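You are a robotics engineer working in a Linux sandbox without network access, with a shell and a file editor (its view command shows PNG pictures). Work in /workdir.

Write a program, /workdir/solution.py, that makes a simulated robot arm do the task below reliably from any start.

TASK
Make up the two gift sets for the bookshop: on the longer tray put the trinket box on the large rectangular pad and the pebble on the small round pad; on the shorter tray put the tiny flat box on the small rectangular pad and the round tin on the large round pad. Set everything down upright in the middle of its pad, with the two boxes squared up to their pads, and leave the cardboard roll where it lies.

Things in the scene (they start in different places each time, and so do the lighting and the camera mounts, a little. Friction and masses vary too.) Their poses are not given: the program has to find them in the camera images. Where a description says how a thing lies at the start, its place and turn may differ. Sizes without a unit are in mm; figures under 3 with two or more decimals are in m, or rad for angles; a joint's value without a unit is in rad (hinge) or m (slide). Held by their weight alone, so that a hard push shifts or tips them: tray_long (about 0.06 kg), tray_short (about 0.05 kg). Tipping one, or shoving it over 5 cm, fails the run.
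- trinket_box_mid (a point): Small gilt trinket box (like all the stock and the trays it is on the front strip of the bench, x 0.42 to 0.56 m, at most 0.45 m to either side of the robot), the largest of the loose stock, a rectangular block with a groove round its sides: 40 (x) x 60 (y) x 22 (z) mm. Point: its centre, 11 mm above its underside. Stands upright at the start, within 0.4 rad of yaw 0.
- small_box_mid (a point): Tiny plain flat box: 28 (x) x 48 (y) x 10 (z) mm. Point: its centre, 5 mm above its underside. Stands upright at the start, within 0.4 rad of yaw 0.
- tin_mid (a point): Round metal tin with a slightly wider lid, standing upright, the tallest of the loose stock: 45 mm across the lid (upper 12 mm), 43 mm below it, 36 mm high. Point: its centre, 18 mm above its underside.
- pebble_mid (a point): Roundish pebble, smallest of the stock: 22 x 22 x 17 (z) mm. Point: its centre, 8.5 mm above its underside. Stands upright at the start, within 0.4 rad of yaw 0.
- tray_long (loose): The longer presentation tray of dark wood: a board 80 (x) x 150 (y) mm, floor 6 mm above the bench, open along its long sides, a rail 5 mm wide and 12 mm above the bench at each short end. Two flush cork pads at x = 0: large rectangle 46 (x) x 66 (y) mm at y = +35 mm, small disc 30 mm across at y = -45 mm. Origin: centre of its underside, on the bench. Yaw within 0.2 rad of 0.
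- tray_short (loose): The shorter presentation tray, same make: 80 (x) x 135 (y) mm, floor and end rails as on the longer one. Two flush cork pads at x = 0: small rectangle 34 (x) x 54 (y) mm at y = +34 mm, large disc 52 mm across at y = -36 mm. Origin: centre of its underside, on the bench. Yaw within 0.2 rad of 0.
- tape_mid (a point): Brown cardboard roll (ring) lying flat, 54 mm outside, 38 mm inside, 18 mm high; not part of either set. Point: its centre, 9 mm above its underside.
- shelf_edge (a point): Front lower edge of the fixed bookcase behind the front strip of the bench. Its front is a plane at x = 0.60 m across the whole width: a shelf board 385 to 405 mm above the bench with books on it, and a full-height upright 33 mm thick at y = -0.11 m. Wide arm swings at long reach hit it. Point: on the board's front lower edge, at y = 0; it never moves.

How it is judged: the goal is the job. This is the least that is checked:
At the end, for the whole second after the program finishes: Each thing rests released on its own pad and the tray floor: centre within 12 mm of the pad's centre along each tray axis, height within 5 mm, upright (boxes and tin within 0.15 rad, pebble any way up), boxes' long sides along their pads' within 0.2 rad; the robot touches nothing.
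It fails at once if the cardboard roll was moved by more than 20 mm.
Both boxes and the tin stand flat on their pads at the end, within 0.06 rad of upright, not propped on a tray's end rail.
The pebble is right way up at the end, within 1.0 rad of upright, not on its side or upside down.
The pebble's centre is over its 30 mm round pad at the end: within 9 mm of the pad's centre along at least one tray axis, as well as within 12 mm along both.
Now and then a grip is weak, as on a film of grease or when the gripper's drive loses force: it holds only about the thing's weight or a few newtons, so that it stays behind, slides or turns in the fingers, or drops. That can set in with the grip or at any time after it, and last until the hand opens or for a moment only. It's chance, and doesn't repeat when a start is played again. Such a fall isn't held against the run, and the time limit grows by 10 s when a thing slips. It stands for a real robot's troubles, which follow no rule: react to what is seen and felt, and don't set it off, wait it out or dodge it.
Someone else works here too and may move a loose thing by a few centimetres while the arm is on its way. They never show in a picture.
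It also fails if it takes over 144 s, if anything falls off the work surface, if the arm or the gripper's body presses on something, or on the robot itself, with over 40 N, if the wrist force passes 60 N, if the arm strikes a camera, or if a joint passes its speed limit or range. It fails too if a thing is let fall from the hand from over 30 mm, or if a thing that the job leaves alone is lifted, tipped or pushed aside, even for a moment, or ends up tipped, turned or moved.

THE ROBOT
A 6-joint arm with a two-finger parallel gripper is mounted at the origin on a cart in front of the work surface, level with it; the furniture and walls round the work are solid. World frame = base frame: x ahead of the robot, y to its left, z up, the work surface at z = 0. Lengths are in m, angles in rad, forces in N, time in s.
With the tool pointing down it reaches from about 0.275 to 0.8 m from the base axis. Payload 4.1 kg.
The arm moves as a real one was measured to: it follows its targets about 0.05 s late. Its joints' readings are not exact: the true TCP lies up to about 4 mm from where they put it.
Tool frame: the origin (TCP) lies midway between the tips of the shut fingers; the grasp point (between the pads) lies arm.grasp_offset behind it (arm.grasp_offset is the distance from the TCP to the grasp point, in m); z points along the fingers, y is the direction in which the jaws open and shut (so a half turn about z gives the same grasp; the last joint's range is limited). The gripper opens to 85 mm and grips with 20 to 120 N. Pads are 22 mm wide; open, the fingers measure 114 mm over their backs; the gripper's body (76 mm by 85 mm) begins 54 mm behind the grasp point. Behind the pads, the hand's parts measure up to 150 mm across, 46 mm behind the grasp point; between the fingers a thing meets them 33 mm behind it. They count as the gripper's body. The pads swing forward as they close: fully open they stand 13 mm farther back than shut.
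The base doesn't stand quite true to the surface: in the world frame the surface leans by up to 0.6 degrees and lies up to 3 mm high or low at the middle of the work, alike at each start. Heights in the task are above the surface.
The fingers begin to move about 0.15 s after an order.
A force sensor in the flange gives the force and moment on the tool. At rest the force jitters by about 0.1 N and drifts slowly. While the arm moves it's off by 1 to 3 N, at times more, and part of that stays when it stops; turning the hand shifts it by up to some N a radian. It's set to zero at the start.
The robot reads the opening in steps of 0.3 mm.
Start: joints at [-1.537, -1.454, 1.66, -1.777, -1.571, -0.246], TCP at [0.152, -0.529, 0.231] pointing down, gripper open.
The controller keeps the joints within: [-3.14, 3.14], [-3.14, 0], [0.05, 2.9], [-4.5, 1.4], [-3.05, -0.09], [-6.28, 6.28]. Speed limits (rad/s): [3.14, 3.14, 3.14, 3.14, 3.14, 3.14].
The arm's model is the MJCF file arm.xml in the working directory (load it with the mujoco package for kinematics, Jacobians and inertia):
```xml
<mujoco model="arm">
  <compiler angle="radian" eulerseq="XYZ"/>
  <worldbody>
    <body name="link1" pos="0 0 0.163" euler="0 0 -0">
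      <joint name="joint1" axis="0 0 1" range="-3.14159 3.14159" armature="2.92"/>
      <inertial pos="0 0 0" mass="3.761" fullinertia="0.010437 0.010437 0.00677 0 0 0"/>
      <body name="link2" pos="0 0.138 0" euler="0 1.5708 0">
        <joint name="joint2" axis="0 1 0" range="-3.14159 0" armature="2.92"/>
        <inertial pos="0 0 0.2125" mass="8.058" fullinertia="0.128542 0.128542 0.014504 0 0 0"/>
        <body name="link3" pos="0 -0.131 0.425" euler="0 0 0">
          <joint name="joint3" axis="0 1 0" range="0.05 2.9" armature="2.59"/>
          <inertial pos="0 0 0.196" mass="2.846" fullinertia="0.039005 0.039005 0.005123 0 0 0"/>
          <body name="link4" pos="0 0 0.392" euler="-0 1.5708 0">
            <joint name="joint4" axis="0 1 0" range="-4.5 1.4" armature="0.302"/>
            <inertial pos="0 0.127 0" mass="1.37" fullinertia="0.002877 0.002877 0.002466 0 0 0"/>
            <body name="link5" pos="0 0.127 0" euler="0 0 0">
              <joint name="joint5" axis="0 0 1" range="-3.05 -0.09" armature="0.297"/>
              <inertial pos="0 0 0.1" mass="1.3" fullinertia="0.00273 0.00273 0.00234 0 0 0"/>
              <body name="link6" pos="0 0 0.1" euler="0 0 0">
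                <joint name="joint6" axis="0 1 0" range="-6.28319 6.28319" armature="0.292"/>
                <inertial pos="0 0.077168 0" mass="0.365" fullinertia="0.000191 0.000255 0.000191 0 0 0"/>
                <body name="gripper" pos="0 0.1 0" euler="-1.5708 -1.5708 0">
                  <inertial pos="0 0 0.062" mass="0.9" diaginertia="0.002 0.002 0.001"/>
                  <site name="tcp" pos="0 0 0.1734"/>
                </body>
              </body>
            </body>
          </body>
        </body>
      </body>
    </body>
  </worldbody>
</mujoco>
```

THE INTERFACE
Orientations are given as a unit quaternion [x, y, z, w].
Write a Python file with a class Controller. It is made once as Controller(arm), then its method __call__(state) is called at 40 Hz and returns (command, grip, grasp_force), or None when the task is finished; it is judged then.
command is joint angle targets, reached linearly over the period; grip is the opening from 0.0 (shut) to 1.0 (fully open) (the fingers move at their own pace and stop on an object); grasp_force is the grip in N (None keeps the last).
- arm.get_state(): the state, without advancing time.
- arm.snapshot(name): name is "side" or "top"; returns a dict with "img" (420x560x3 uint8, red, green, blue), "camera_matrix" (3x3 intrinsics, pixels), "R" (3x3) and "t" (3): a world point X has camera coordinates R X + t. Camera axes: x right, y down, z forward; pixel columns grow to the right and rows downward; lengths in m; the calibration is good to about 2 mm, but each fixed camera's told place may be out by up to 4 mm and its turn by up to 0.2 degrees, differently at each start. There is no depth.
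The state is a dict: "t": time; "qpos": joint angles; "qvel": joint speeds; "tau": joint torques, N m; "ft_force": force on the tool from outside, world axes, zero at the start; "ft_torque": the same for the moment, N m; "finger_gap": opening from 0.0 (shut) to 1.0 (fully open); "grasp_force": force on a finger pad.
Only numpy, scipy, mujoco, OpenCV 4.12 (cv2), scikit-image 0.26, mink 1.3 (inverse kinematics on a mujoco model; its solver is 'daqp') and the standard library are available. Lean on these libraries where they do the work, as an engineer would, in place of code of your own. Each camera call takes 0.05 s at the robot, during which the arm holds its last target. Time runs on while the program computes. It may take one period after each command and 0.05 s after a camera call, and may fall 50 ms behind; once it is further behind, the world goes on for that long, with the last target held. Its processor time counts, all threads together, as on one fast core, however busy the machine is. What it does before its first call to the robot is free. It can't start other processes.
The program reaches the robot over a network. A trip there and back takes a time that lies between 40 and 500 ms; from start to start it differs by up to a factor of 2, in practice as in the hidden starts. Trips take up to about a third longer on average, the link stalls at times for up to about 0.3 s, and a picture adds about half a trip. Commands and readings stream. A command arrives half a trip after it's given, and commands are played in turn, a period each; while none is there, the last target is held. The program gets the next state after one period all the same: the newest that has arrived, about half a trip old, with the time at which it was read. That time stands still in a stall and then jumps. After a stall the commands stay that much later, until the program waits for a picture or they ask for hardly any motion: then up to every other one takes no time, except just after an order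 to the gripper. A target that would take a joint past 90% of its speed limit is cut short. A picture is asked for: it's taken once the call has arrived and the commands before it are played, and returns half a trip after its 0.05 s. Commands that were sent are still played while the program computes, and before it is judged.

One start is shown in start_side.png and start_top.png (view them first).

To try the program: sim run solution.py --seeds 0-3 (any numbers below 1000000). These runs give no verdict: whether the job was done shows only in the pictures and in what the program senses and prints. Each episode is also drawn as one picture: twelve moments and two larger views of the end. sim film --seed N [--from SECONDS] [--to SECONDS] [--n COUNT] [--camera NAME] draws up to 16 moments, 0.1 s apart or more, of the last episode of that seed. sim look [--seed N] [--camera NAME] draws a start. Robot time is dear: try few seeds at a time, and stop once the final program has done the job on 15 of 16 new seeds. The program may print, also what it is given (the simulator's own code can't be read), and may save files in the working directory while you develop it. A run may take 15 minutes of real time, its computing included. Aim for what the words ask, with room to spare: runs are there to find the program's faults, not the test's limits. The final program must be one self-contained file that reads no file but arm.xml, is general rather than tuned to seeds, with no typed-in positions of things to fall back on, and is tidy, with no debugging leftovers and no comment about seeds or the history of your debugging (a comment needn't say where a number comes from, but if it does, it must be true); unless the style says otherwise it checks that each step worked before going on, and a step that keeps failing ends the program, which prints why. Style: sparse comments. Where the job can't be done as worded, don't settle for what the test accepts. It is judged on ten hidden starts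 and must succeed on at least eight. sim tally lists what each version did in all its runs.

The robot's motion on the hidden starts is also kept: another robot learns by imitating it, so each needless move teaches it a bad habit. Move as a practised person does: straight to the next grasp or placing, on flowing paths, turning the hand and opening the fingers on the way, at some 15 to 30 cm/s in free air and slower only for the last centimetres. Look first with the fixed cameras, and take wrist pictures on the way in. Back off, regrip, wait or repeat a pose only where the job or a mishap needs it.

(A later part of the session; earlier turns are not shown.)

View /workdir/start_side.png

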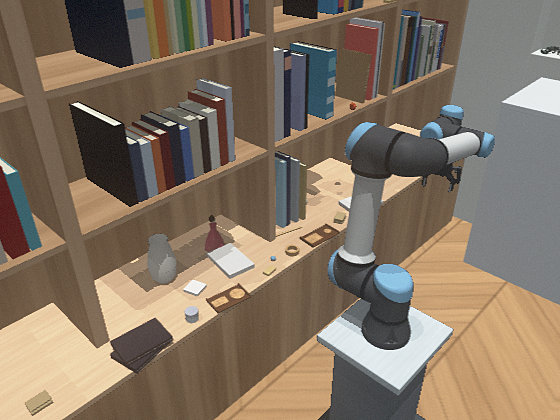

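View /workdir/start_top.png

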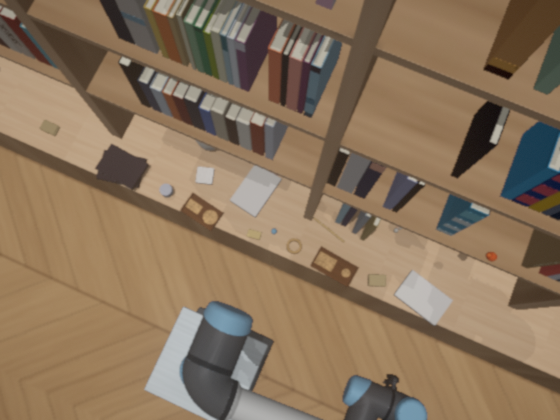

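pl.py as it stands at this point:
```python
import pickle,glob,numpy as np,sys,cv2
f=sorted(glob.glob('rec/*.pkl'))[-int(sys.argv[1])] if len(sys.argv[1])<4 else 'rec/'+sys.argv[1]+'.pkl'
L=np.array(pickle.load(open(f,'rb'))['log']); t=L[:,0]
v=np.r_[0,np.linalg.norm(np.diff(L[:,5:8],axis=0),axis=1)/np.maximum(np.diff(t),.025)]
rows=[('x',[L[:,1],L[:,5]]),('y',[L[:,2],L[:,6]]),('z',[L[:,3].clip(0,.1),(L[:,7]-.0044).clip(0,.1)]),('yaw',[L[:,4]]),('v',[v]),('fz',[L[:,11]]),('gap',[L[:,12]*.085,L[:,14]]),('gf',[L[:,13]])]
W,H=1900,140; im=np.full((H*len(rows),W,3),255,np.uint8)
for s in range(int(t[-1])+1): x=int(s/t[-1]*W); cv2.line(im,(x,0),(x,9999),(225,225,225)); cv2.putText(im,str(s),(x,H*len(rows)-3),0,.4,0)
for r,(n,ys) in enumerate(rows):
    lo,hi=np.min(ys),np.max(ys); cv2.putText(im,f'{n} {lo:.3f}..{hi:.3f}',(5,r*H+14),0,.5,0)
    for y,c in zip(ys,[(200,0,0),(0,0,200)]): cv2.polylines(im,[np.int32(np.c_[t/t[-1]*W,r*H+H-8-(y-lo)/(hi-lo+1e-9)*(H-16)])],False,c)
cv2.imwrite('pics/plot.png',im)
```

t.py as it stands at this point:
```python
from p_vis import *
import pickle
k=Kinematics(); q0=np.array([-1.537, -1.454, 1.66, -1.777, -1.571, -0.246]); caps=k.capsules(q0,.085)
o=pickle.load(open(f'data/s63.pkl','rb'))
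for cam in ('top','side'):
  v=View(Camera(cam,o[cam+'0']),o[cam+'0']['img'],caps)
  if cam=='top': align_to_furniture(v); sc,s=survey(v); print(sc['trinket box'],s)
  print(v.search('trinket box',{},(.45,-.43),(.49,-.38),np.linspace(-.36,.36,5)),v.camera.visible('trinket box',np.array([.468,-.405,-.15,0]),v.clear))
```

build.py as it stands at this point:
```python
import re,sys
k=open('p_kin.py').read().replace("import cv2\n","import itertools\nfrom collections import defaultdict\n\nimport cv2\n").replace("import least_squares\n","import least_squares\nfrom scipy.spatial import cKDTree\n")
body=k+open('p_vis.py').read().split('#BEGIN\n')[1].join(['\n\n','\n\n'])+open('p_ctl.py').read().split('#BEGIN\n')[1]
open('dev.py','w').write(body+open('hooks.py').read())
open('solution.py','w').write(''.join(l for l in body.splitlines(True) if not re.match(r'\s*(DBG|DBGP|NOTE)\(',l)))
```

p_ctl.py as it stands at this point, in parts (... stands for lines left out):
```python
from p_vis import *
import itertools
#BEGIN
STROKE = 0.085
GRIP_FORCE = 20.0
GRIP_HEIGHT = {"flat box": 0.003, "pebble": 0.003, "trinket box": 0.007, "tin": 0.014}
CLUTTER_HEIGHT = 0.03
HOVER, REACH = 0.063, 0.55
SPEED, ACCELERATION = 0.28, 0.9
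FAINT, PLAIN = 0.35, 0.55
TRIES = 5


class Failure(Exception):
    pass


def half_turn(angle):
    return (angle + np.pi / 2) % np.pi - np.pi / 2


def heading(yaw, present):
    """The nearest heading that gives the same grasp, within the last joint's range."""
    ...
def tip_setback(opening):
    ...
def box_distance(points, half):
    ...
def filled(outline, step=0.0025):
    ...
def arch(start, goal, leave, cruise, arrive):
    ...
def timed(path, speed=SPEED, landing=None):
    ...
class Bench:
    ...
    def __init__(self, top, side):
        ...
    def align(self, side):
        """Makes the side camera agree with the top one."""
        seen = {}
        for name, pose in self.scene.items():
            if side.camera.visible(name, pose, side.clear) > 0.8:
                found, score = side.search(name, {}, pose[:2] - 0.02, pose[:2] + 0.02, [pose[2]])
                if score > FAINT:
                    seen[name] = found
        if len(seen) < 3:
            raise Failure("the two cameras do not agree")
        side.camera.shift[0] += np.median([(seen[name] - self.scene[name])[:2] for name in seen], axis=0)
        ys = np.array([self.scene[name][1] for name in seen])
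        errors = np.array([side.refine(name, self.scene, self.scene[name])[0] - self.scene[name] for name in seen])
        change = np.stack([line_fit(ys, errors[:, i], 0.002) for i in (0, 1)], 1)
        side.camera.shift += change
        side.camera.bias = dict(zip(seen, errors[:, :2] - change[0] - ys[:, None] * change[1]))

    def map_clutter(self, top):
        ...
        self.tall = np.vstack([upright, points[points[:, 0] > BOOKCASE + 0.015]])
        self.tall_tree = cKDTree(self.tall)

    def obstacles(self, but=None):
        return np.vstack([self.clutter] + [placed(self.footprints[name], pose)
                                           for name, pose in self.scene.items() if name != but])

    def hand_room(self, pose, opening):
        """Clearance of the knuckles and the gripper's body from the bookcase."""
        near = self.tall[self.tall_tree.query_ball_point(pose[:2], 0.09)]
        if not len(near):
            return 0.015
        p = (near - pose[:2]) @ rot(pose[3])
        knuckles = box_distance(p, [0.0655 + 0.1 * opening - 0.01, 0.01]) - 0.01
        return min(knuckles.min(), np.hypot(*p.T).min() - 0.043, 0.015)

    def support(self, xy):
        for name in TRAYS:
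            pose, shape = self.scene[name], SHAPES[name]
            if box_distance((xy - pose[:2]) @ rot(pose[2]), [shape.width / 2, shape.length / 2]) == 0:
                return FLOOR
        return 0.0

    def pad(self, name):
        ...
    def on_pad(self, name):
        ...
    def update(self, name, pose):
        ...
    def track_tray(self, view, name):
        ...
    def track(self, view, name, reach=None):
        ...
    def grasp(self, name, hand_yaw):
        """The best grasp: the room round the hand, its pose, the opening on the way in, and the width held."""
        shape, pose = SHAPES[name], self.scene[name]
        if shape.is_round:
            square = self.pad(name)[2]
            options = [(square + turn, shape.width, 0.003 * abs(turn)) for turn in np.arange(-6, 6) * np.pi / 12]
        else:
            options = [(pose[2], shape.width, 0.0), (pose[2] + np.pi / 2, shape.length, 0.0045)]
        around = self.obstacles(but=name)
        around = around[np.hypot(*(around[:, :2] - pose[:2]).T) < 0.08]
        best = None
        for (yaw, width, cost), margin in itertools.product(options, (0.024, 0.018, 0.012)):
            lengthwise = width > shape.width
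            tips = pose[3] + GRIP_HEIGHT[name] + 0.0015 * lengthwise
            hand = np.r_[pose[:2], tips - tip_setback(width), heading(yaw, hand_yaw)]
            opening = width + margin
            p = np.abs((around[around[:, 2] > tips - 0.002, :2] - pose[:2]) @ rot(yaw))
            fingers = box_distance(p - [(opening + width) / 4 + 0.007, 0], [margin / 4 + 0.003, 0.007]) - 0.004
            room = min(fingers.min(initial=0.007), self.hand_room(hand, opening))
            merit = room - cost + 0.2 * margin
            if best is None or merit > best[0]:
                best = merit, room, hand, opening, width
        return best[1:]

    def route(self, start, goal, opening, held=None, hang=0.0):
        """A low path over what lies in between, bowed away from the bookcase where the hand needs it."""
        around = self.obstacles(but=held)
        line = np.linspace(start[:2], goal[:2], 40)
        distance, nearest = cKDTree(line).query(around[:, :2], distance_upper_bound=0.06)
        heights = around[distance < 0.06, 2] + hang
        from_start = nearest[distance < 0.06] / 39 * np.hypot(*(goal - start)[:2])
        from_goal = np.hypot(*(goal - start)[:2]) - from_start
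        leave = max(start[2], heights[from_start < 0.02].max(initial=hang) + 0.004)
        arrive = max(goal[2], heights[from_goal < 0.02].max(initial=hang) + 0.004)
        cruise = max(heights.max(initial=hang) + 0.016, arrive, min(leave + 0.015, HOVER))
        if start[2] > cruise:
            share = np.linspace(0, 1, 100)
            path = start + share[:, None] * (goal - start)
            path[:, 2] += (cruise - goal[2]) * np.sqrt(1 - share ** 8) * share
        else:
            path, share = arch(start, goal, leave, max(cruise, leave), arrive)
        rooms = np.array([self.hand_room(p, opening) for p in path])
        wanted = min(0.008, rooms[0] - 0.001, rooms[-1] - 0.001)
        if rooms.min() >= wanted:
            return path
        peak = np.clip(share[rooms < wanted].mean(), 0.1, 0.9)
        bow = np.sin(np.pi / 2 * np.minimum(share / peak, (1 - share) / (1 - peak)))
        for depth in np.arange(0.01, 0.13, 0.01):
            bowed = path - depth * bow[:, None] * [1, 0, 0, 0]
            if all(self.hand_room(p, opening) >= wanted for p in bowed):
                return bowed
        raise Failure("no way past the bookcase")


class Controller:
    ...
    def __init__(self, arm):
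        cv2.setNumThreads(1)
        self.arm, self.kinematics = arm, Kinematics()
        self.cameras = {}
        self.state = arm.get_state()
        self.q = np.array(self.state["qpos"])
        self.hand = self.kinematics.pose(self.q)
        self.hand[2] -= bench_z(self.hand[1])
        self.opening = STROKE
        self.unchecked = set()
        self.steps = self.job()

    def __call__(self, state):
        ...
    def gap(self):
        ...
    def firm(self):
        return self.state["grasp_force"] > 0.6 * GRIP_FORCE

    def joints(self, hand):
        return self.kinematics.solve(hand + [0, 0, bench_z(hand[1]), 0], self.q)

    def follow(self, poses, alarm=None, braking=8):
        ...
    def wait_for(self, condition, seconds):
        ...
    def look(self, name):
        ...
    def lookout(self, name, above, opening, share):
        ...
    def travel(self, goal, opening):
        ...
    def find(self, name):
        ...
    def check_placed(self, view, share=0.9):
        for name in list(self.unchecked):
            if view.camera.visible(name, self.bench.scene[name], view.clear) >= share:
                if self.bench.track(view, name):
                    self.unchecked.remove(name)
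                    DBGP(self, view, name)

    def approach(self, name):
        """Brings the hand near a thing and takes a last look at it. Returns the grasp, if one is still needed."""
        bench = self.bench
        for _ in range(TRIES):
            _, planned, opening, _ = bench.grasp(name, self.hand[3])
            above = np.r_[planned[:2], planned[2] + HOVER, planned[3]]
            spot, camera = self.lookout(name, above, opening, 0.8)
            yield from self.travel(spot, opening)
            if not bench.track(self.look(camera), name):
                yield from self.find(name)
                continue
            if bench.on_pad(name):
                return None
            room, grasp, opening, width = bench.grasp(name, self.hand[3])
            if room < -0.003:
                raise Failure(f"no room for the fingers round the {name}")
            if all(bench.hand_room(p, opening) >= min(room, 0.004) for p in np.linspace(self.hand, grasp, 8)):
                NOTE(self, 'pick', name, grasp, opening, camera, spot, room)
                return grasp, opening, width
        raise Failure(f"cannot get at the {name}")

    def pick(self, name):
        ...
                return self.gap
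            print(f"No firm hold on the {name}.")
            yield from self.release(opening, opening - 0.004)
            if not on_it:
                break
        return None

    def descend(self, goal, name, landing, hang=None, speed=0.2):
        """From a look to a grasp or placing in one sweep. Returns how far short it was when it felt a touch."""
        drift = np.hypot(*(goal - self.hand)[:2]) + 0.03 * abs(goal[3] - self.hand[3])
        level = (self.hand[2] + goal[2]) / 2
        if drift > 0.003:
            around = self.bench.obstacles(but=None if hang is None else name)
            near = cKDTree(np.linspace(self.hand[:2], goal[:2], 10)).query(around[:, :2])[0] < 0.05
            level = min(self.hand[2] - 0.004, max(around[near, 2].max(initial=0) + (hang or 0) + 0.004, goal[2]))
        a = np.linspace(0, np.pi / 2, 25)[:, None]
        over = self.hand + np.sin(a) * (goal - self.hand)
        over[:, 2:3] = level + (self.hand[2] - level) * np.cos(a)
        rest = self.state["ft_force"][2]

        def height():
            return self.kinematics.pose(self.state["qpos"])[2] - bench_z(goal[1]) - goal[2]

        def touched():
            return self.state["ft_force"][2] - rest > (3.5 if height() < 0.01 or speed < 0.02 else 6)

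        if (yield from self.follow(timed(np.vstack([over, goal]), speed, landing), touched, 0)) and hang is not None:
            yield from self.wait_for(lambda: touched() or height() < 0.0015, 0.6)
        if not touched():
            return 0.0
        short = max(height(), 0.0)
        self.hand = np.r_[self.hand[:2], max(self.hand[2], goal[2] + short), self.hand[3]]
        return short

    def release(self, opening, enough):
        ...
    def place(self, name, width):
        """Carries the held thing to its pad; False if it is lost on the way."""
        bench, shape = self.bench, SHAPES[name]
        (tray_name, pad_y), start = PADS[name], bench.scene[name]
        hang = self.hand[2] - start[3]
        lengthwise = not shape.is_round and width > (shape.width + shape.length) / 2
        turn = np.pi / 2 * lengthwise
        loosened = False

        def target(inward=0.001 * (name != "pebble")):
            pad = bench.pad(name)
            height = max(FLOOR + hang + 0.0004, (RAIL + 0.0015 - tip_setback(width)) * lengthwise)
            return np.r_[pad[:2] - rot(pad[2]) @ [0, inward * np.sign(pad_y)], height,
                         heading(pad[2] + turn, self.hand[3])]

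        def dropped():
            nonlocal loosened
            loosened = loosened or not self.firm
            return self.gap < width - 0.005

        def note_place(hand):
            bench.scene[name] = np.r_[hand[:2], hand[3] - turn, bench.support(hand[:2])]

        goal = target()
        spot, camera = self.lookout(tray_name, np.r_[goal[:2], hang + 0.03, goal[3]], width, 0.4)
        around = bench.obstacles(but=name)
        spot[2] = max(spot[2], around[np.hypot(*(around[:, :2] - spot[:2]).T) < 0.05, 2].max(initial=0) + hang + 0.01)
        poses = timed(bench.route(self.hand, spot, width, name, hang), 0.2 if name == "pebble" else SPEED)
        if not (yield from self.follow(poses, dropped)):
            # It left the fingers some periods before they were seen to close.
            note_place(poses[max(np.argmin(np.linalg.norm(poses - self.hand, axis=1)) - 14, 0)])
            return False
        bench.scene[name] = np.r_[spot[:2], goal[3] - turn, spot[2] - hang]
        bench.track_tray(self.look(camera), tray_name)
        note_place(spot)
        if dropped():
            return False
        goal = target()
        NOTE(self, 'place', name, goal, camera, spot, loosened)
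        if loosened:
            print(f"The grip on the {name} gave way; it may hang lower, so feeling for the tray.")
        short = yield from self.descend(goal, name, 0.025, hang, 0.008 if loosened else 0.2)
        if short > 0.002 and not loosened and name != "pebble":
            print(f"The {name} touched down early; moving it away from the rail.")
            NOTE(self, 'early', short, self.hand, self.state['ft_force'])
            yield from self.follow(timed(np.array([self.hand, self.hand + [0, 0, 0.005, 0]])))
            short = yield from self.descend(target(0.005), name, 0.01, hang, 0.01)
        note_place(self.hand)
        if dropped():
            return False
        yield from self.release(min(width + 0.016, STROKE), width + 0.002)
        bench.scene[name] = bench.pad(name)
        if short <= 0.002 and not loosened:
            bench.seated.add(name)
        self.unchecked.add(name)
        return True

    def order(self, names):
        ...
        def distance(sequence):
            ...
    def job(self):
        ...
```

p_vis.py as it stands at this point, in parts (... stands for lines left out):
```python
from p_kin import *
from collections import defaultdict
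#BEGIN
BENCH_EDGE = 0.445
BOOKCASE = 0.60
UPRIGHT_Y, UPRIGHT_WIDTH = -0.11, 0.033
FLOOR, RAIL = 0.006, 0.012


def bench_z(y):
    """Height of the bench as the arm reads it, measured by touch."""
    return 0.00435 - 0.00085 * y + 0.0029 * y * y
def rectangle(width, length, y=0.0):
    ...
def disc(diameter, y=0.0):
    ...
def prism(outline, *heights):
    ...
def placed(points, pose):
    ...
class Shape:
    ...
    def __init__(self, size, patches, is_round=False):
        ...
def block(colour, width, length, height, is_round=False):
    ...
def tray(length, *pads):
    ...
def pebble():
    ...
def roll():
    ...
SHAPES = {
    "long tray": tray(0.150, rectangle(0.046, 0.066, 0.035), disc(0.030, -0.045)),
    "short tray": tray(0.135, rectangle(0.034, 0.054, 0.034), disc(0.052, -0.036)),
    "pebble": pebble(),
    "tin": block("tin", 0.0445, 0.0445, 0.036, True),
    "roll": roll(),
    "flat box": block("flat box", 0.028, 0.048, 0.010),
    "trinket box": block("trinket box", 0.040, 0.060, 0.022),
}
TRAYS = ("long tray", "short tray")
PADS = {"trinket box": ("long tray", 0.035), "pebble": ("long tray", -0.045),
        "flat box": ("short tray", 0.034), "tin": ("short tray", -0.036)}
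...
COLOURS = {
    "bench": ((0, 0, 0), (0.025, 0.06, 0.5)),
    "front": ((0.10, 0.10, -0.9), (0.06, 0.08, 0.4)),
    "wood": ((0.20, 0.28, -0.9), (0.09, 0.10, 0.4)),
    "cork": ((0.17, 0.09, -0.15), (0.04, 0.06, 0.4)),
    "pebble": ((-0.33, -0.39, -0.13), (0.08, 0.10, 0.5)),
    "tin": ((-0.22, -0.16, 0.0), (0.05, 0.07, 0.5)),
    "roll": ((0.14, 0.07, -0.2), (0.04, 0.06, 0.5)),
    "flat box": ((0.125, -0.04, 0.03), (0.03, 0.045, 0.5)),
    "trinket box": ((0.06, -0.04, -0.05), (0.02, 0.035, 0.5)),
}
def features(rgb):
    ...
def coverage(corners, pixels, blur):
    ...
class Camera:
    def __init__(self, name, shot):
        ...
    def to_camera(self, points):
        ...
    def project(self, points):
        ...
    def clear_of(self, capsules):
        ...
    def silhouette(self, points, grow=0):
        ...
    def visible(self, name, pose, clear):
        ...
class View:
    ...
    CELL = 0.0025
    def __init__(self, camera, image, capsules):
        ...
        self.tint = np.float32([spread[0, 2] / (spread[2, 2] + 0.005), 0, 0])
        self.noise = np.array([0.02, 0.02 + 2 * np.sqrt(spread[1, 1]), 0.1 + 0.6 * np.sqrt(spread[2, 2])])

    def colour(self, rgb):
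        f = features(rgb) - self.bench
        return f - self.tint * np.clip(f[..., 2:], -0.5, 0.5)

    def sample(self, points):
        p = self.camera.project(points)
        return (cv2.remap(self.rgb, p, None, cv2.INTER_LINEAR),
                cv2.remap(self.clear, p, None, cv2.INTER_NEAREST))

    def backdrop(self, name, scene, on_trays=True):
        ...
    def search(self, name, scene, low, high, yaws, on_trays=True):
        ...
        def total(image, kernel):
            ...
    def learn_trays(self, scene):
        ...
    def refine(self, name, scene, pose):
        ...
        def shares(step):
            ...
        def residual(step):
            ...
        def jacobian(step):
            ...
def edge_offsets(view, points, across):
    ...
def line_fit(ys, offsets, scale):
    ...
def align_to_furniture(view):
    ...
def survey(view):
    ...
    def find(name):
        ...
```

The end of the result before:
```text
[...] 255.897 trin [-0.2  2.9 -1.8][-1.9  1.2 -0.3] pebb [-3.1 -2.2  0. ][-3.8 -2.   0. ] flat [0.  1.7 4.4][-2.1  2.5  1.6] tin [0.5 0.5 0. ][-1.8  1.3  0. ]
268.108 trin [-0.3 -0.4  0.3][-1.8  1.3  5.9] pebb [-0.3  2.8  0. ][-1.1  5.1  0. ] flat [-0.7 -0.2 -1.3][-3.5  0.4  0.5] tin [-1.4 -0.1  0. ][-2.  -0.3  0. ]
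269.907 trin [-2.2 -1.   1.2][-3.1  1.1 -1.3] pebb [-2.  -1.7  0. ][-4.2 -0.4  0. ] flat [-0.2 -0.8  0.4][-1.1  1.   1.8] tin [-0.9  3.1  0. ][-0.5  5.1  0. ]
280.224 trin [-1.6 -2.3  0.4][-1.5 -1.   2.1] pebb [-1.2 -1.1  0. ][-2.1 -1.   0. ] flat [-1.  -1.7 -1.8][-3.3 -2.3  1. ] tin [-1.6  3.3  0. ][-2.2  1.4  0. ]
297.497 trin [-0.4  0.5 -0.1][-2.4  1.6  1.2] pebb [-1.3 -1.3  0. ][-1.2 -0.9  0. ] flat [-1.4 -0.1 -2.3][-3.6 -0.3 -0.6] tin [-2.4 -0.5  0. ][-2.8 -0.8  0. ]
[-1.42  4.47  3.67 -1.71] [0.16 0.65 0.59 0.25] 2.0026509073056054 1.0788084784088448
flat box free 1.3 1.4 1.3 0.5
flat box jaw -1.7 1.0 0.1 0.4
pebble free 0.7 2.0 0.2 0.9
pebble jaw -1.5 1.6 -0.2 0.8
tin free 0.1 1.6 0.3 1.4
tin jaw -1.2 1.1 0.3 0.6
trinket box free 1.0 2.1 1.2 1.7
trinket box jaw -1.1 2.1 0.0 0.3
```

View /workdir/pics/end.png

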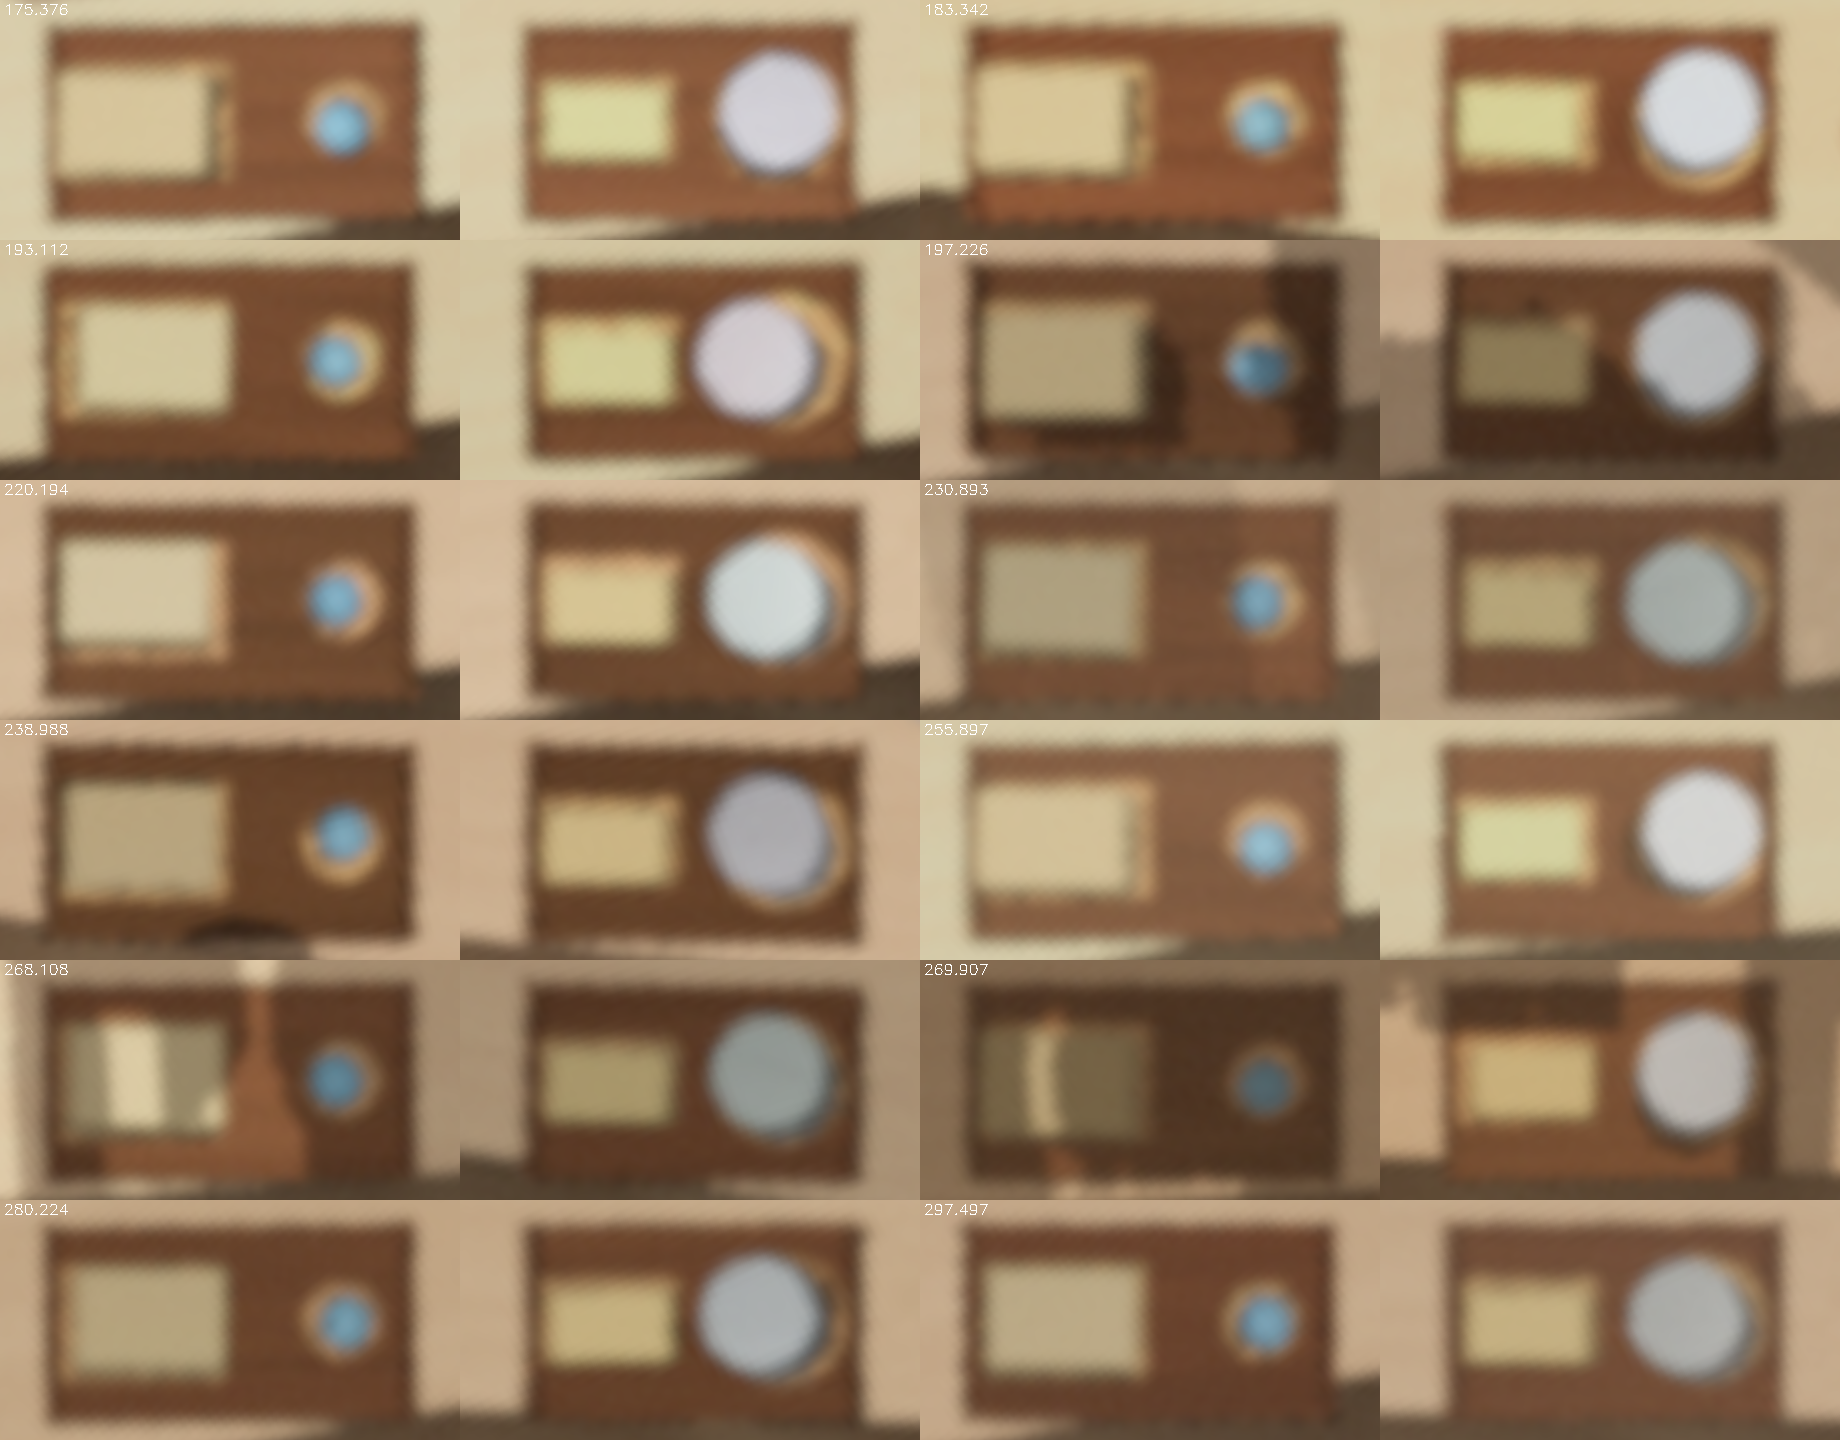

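```bash
cd /workdir; python pl.py 1799215238.988
```

View /workdir/pics/plot.png

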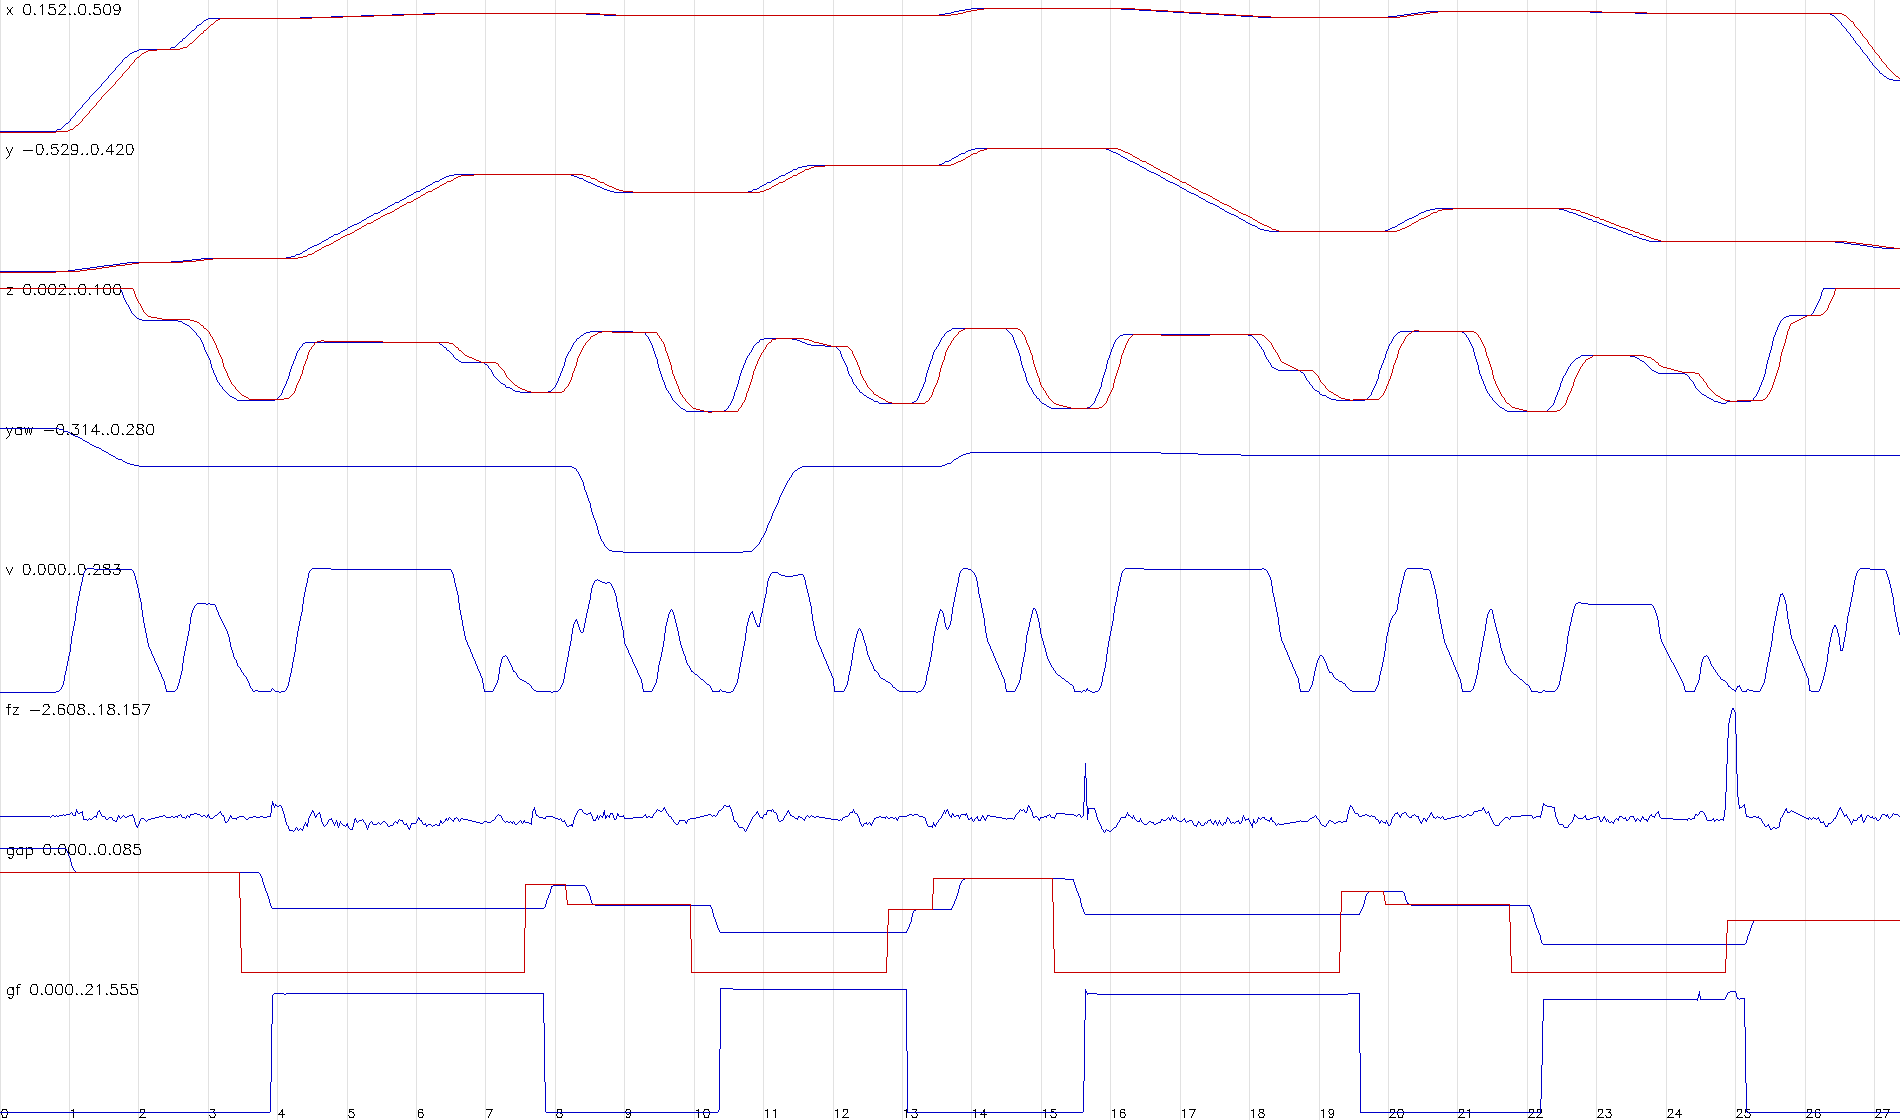

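```bash
cd /workdir; cat > t.py <<'E'
import pickle,numpy as np,glob
np.set_printoptions(precision=2,suppress=True,linewidth=200)
L=np.array(pickle.load(open(f'rec/1799215238.988.pkl','rb'))['log'])
for r in L[(L[:,0]>24.35)&(L[:,0]<25.2)]: print(round(r[0],2),np.r_[r[3]*1000,r[7]*1000-4.86,r[9:12],r[12]*85,r[13]])
for f in sorted(glob.glob('rec/*')+glob.glob('oldrec/*')):
    L=np.array(pickle.load(open(f,'rb'))['log']); on=(L[:,14]==0).astype(int); st=np.nonzero(np.diff(on)==1)[0]; en=np.nonzero(np.diff(on)==-1)[0]; s=f[-11:-4]
    for a,b in zip(st,en):
        l=L[a:b]; k=np.argmax(l[:,13]>12); l=l[k+3:]
        if len(l): s+=f' | {l[0,12]*85:.1f} {np.ptp(l[:,12])*85:.1f} gf {l[:,13].min():.1f}-{l[:,13].max():.1f} fz {L[b-3:b+10,11].max():.1f}'
    print(s)
E
python t.py
```

```text
24.38 [25.94 32.74 -0.    0.46 -0.27 19.16 19.56]
24.4 [23.81 32.68  0.04  0.5  -0.29 19.16 19.56]
24.42 [21.86 32.5   0.01  0.6   0.25 19.16 19.56]
24.45 [20.14 32.08 -0.01  0.34  0.24 19.16 19.33]
24.48 [18.62 31.29 -0.07  0.74  0.49 18.89 20.87]
24.5 [17.27 30.02 -0.22  0.6   0.85 18.89 19.56]
24.52 [16.09 28.17  0.07  0.15  0.78 18.89 19.53]
24.55 [15.04 26.16 -0.32  0.38  0.53 18.89 19.53]
24.58 [14.12 24.05 -0.01  0.73 -0.36 18.89 19.54]
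24.6 [13.3  22.03 -0.18  0.17 -0.63 18.89 19.54]
24.62 [12.57 20.2  -0.38  0.03 -0.63 18.89 19.54]
24.65 [11.89 18.68  0.39 -0.12 -0.62 18.89 19.54]
24.68 [11.26 17.29 -0.28 -0.19 -0.35 18.89 19.54]
24.7 [10.65 16.03 -0.09 -0.13 -0.83 18.89 19.54]
24.72 [10.13 14.94 -0.26  0.05 -0.53 18.89 19.54]
24.75 [ 9.74 14.   -0.05  0.41 -0.65 18.89 19.55]
24.78 [ 9.45 13.18 -0.19  0.34 -0.49 18.89 19.55]
24.8 [ 9.26 12.44  0.1   0.52 -0.45 18.89 19.55]
24.82 [ 9.17 11.78 -0.34  0.35 -0.71 18.89 19.55]
24.85 [ 9.17 11.16  0.14  0.76  1.71 18.89 19.79]
24.88 [10.69 10.69 -2.29  2.27 11.03 18.89 20.51]
24.9 [10.69 10.46 -2.68  3.02 15.17 18.89 20.81]
24.92 [10.69 10.33 -2.65  3.22 16.83 18.89 20.94]
24.95 [10.69 10.26 -2.47  3.01 18.16 18.89 21.  ]
24.98 [10.69 10.23 -2.73  3.37 18.05 18.89 21.02]
25.0 [10.69 10.25 -2.31  2.9  17.18 18.89 20.94]
25.02 [10.69 10.57  1.25  0.6   3.83 18.89 19.76]
25.05 [10.69 10.89  0.11  0.3   1.31 18.89 19.63]
25.08 [10.69 11.01  0.26  0.38  1.53 18.89 19.66]
25.1 [10.69 11.04  0.34  0.39  1.72 18.89 19.69]
25.12 [10.69 11.02  0.48  0.33  1.94 18.89 19.72]
25.15 [10.69 10.98 -0.05  0.14 -0.03 20.25  0.05]
25.18 [10.72 10.87 -0.07  0.32 -0.02 23.54  0.  ]
500.176 | 27.1 0.0 gf 21.6-21.8 fz -0.1 | 19.2 0.0 gf 19.5-19.6 fz 0.2 | 39.4 0.0 gf 19.4-20.0 fz -0.2 | 43.8 0.0 gf 20.5-20.6 fz 2.3
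510.048 | 39.1 0.0 gf 20.6-20.8 fz 2.2 | 19.2 0.0 gf 19.5-19.6 fz -0.1 | 43.8 0.0 gf 19.9-20.6 fz 0.2 | 27.1 0.0 gf 21.2-21.4 fz 0.2
725.242 | 19.2 0.0 gf 19.5-19.6 fz 0.3 | 43.8 0.3 gf 20.1-20.5 fz -0.1 | 39.1 0.0 gf 20.4-20.6 fz 0.2 | 27.1 0.0 gf 21.5-24.3 fz 9.3
730.282 | 19.2 0.0 gf 19.5-19.6 fz -0.4 | 43.8 0.0 gf 20.0-20.5 fz -0.1 | 27.1 0.0 gf 21.7-21.9 fz -0.3 | 39.1 31.8 gf 0.0-20.7 fz 1.0 | 39.1 0.8 gf 3.2-29.8 fz 35.2
739.777 | 19.2 0.0 gf 19.5-19.6 fz -0.1 | 39.1 0.0 gf 20.4-20.6 fz -0.1 | 27.1 0.0 gf 21.5-21.7 fz 0.1 | 43.8 0.0 gf 20.1-25.1 fz 51.3 | 27.6 0.0 gf 18.8-19.3 fz 0.5 | 42.7 0.0 gf 19.8-20.2 fz -0.1
739.804 | 39.1 0.0 gf 20.6-20.8 fz -0.3 | 18.9 0.0 gf 19.5-19.6 fz 0.1 | 27.1 0.3 gf 16.0-21.9 fz 0.0 | 43.8 29.3 gf 0.0-20.5 fz 1.4 | 43.5 0.0 gf 21.2-21.3 fz 0.1
767.789 | 27.1 0.0 gf 21.6-21.7 fz 0.9 | 43.8 0.0 gf 20.4-20.6 fz 2.0 | 19.2 0.0 gf 19.5-19.6 fz -0.1 | 39.1 0.0 gf 20.6-20.8 fz 0.1
788.330 | 43.8 0.0 gf 20.5-20.7 fz 1.5 | 39.1 0.3 gf 20.1-22.7 fz 12.5 | 47.1 0.0 gf 21.0-21.3 fz -0.3 | 19.2 0.3 gf 19.1-21.7 fz 5.3
790.891 | 39.7 0.0 gf 19.4-19.8 fz 0.8 | 19.2 0.0 gf 19.5-19.6 fz 0.0 | 27.1 0.0 gf 21.8-22.0 fz 0.7 | 43.8 0.0 gf 20.3-22.6 fz 23.3 | 27.1 0.0 gf 20.9-21.1 fz 0.1
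794.748 | 43.8 0.0 gf 20.2-20.5 fz -0.4 | 27.1 27.6 gf 0.0-21.6 fz 2.6 | 27.1 27.6 gf 0.0-21.9 fz 1.5 | 27.1 0.0 gf 21.5-21.7 fz -0.2 | 19.2 0.0 gf 19.5-19.6 fz 0.0 | 39.1 0.0 gf 20.5-20.7 fz -0.1
175.376 | 19.2 0.0 gf 19.5-19.6 fz 0.1 | 39.1 0.0 gf 20.4-20.6 fz -0.2 | 27.1 0.0 gf 21.9-22.1 fz 0.2 | 43.8 0.0 gf 14.2-21.0 fz -0.2
183.342 | 39.1 0.0 gf 20.4-20.6 fz 0.3 | 19.2 0.0 gf 19.5-19.6 fz 0.2 | 27.1 0.0 gf 21.3-21.4 fz 0.8 | 43.8 0.0 gf 20.0-20.5 fz -0.4
193.112 | 39.1 0.0 gf 20.2-20.4 fz -0.1 | 18.9 0.5 gf 16.0-19.7 fz 6.2 | 27.1 0.0 gf 21.6-21.8 fz -0.1 | 43.8 32.8 gf 0.0-20.5 fz 2.5 | 43.5 0.0 gf 21.1-21.3 fz -0.1
197.226 | 27.1 27.9 gf 0.0-21.9 fz 0.4 | 27.1 0.0 gf 21.2-21.4 fz 0.4 | 39.1 0.0 gf 20.2-20.4 fz 1.1 | 19.2 0.0 gf 19.5-19.6 fz 0.4 | 43.5 0.0 gf 20.8-21.0 fz 0.0
220.194 | 43.8 0.0 gf 20.5-20.7 fz 1.3 | 27.1 0.0 gf 21.5-21.7 fz 0.3 | 19.2 0.0 gf 19.5-19.6 fz 0.8 | 59.1 0.0 gf 20.8-22.1 fz 1.7
230.893 | 43.8 0.0 gf 20.5-20.7 fz 1.7 | 39.4 0.0 gf 19.9-20.1 fz 0.3 | 27.1 0.0 gf 21.2-21.5 fz 0.1 | 19.2 0.0 gf 19.5-19.6 fz 0.3
238.988 | 43.8 0.0 gf 20.5-20.6 fz 1.5 | 27.1 0.0 gf 21.3-21.6 fz -0.0 | 39.1 0.0 gf 20.4-20.6 fz 1.9 | 19.2 0.3 gf 19.3-20.9 fz 18.2
255.897 | 43.8 0.0 gf 20.4-20.5 fz 1.2 | 19.2 0.0 gf 19.5-19.6 fz 0.9 | 59.1 0.0 gf 21.7-21.8 fz 1.5 | 27.1 0.0 gf 21.0-21.2 fz 0.9
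268.108 | 39.1 0.0 gf 20.7-20.8 fz -0.5 | 27.1 0.0 gf 21.5-21.7 fz -0.1 | 19.2 0.0 gf 19.5-19.6 fz 0.3 | 43.8 0.0 gf 19.9-20.5 fz 1.3
269.907 | 27.1 0.3 gf 11.3-22.1 fz 0.1 | 39.1 0.0 gf 20.3-20.6 fz 0.6 | 18.9 0.0 gf 19.5-19.6 fz 0.4 | 43.8 0.0 gf 20.3-20.6 fz 2.1
280.224 | 19.2 0.0 gf 19.5-19.6 fz 0.1 | 27.1 0.0 gf 21.2-21.4 fz 0.3 | 43.8 0.0 gf 20.3-21.1 fz 2.1 | 39.1 0.0 gf 20.9-21.1 fz -0.3
297.497 | 19.2 0.0 gf 19.5-19.6 fz 0.2 | 43.8 0.0 gf 20.1-20.6 fz 1.2 | 39.1 0.0 gf 20.5-20.7 fz -0.6 | 27.1 0.0 gf 21.6-21.8 fz -0.3
```

```bash
cd /workdir; python - <<'E'
s=open('p_ctl.py').read()
def rep(a,b):
    global s
    assert a in s,a
    s=s.replace(a,b)
def between(a,b,new):
    global s
    i=s.index(a); j=s.index(b,i); s=s[:i]+new+s[j:]
rep('''def half_turn(''','''def reading_offset(y):
    """What the arm reads less where the hand is over the bench; x and y are fitted to where things were put."""
    return np.array([0.0013 + 0.0037 * y, -0.0043 + 0.003 * y, bench_z(y), 0.0])


def half_turn(''')
rep("self.hand[2] -= bench_z(self.hand[1])","self.hand -= reading_offset(self.hand[1])")
rep("hand + [0, 0, bench_z(hand[1]), 0]","hand + reading_offset(hand[1])")
between("    def hand_room(","    def support(",'''    def hand_room(self, pose, opening):
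        """Clearance of the wrist, the gripper's body and the knuckles from the bookcase."""
        room = min(0.015, np.hypot(max(BOOKCASE - pose[0], 0), max(SHELF - pose[2] - 0.295, 0)) - 0.042)
        near = self.tall[self.tall_tree.query_ball_point(pose[:2], 0.09)]
        if not len(near):
            return room
        p = (near - pose[:2]) @ rot(pose[3])
        knuckles = box_distance(p, [0.0555 + 0.1 * opening, 0.01]) - 0.01
        return min(room, knuckles.min(), np.hypot(*p.T).min() - 0.043)

''')
between("        peak = np.clip(share","\n\nclass Controller",'''        peak = np.clip(share[rooms < wanted].mean(), 0.05, 0.95)
        bow = np.sin(np.pi / 2 * np.minimum(share / peak, (1 - share) / (1 - peak)))
        best, best_room = path, rooms.min()
        for depth in np.arange(0.01, 0.1, 0.01):
            bowed = path - depth * bow[:, None] * [1, 0, 0, 0]
            room = min(self.hand_room(p, opening) for p in bowed[::2])
            if room > best_room + 0.0005:
                best, best_room = bowed, room
            if room >= wanted:
                break
        if best_room < min(wanted, 0):
            raise Failure("no way past the bookcase")
        return best
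''')
rep('''            if not bench.track(self.look(camera), name):
                yield from self.find(name)
                continue
            if bench.on_pad(name):
                return None
''','''            view = self.look(camera)
            if not bench.track(view, name):
                yield from self.find(name)
                continue
            if view.shows(name, bench.scene[name]) < 0.65:
                continue
            if bench.on_pad(name):
                return None
            for other in bench.sure - {name, *TRAYS}:
                pose = bench.scene[other]
                if np.hypot(*(pose - bench.scene[name])[:2]) < 0.11 and view.shows(other, pose) > 0.8:
                    bench.track(view, other)
''')
rep("view.camera.visible(name, self.bench.scene[name], view.clear)","view.shows(name, self.bench.scene[name])")
rep("side.camera.visible(name, pose, side.clear)","side.shows(name, pose)")
rep('0.6 * GRIP_FORCE','0.7 * GRIP_FORCE')
rep("def descend(self, goal, name, landing, hang=None, speed=0.2):","def descend(self, goal, name, landing, hang=None, speed=0.2, halt=lambda: False):")
rep('''        if (yield from self.follow(timed(np.vstack([over, goal]), speed, landing), touched, 0)) and hang is not None:
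''','''        poses = timed(np.vstack([over, goal]), speed, landing)
        if (yield from self.follow(poses, lambda: touched() or halt(), 0)) and hang is not None:
''')
between("        if loosened:\n","        note_place(self.hand)",'''        short = 0.0
        if not loosened:
            short = yield from self.descend(goal, name, 0.025, hang, halt=lambda: dropped() or loosened)
        if loosened and not short and not dropped():
            print(f"The grip on the {name} gave way; it may hang lower, so feeling for the tray.")
            short = yield from self.descend(goal, name, CREEP, hang, CREEP, dropped)
        elif short > 0.003 and name != "pebble":
            print(f"The {name} touched down early; moving it away from the rail.")
            NOTE(self, 'early', short, self.hand, self.state['ft_force'])
            yield from self.follow(timed(np.array([self.hand, self.hand + [0, 0, 0.005, 0]])))
            short = yield from self.descend(target(0.005), name, CREEP, hang, CREEP, dropped)
''')
rep("if short <= 0.002 and not loosened:","if short <= 0.003 and not loosened:")
rep("speed < 0.02","speed == CREEP")
rep("SPEED, ACCELERATION = 0.28, 0.9","SPEED, CREEP, ACCELERATION = 0.28, 0.008, 0.9")
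rep('inward=0.001 * (name','inward=0.0015 * (name')
open('p_ctl.py','w').write(s)
s=open('p_vis.py').read()
rep("BOOKCASE = 0.60\n","BOOKCASE, SHELF = 0.60, 0.385\n")
rep('''    def sample(self''','''    def shows(self, name, pose):
        return self.camera.visible(name, pose, self.clear)

    def sample(self''')
open('p_vis.py','w').write(s)
E
python build.py
cat > stress.py <<'E'
import pickle,sys,io,contextlib,time,numpy as np, solution as S
from multiprocessing import Pool
def run(a):
    seed,var=a; rng=np.random.default_rng(seed*100+var); o=pickle.load(open(f'data/s{seed}.pkl','rb'))
    st=dict(t=0,qpos=np.array([-1.537,-1.454,1.66,-1.777,-1.571,-.246]),finger_gap=1.,grasp_force=0,ft_force=np.zeros(3))
    class Arm:
        get_state=lambda s:st
        snapshot=lambda s,n:o[n+'0']
    c=S.Controller(Arm()); T={}; cur={}
    def track(b,v,n,reach=None):
        if n in T: b.update(n,T.pop(n))
        b.lost.discard(n); return True
    S.Bench.track=track; S.Bench.track_tray=lambda *a:None
    g0=getattr(S.Bench,'_g',S.Bench.grasp); S.Bench._g=g0
    def grasp(b,n,y): r=g0(b,n,y); cur['w']=r[3]; cur.setdefault('rooms',{})[n]=(r[0],r[3]); return r
    S.Bench.grasp=grasp
    out=io.StringIO(); H=[]; mx=0; room=1; slow=0
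    with contextlib.redirect_stdout(out):
      for i in range(6000):
        t0=time.process_time(); r=c(st)
        if i: slow=max(slow,time.process_time()-t0)
        if i==0 and var:
            b=c.bench; n=list(S.PADS)[rng.integers(4)]
            for _ in range(100):
                an=rng.uniform(0,7); p=b.scene[n]+np.r_[rng.uniform(.015,.04)*np.array([np.cos(an),np.sin(an)]),0,0]
                d=S.cKDTree(np.vstack([b.obstacles(n)[:,:2],b.tall])).query(S.placed(b.footprints[n],p)[:,:2])[0].min()
                if .465<p[0]<.572 and d>.008: T[n]=p; cur['mv']=(n,p.round(3)); break
        if r is None: break
        mx=max(mx,np.abs(r[0]-st['qpos']).max()/S.DT); st['qpos']=r[0].copy(); g=r[1]
        st['grasp_force']=20 if g==0 else 0; st['finger_gap']=g if g>0 else cur['w']/.085; H.append(np.r_[c.hand,r[0]])
        room=min(room,c.bench.hand_room(c.hand,st['finger_gap']*.085))
    H=np.array(H); acc=np.linalg.norm(np.diff(H[:,:3],2,axis=0),axis=1).max()/S.DT**2
    lw=[n for n,(r,w) in cur['rooms'].items() if w>S.SHAPES[n].width]
    return seed,var,out.getvalue().strip(),i*S.DT,mx,acc,room,min(r for r,w in cur['rooms'].values()),np.abs(H[:,9]).max(),slow,lw,cur.get('mv')
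if __name__=='__main__':
    with Pool(4) as p: R=p.map(run,[(s,v) for s in range(64) for v in range(4)],8)
    for r in R:
        if not r[2].startswith('Both') or r[6]<.003 or r[7]<.002 or r[5]>3: print(r)
    A=np.array([r[3:10] for r in R]); print('T qd acc room froom q6 cpu',A.min(0).round(3),np.median(A,0).round(3),A.max(0).round(3)); print('lengthwise',[(r[0],r[10]) for r in R if r[10] and r[1]==0])
E
OMP_NUM_THREADS=1 OPENBLAS_NUM_THREADS=1 python stress.py
cat > t.py <<'E'
import pickle,numpy as np
for f,T in (('rec/1799215183.342',2.8),('rec/1799215230.893',5.7),('rec/1799215268.108',1.6),('rec/1799215280.224',9.7),('oldrec/1799214730.282',10.4),('oldrec/1799214788.330',5.7),('oldrec/1799214510.048',2.4)):
    R=pickle.load(open(f+'.pkl','rb')); L=np.array(R['log']); p=R['shots'][0][9]['trinket box']; h=L[np.argmin(abs(L[:,0]-T)),5:8]; print(np.hypot(*(h[:2]-p[:2])).round(3),np.linalg.norm(h-np.r_[p[:2],.015]).round(3))
E
python t.py
```

```text
(9, 1, 'Both gift sets are made up.', 22.875, np.float64(2.294166023316282), np.float64(2.2919324344850347), np.float64(0.00174856091668283), np.float64(0.00174856091668283), np.float64(1.9368833651103954), 0.011068132999999314, ['flat box'], ('flat box', array([ 0.555, -0.095, -0.058,  0.   ])))
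(9, 2, 'Stopped: no room for the fingers round the flat box', 11.65, np.float64(1.8958681169928893), np.float64(2.2824621894191632), 0.015, np.float64(-0.010121308415169075), np.float64(1.914359056490003), 0.006844038000000552, [], ('flat box', array([ 0.567, -0.098, -0.058,  0.   ])))
(15, 2, 'Both gift sets are made up.', 20.525000000000002, np.float64(1.672010058804112), np.float64(2.293685367572344), 0.015, np.float64(0.0009358720861604207), np.float64(2.9152162997441238), 0.007931619000000723, [], ('trinket box', array([0.505, 0.046, 0.06 , 0.   ])))
(51, 2, 'Stopped: no room for the fingers round the flat box', 6.95, np.float64(0.7457975381152782), np.float64(2.103716478551016), 0.015, np.float64(-0.004), np.float64(1.77653721668375), 0.005959037000000222, [], ('flat box', array([ 0.521,  0.142, -0.234,  0.   ])))
T qd acc room froom q6 cpu [ 6.950e+00  6.200e-01  1.592e+00  2.000e-03 -1.000e-02  1.678e+00
  6.000e-03] [1.9388e+01 1.2070e+00 2.2980e+00 1.5000e-02 7.0000e-03 2.0240e+00
 8.0000e-03] [2.340e+01 2.364e+00 2.810e+00 1.500e-02 7.000e-03 3.640e+00 3.500e-02]
lengthwise [(9, ['flat box']), (12, ['trinket box']), (15, ['trinket box']), (23, ['flat box']), (39, ['trinket box']), (50, ['trinket box'])]
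0.157 0.185
0.261 0.265
0.233 0.272
0.218 0.219
0.3 0.303
0.196 0.201
0.105 0.174
```

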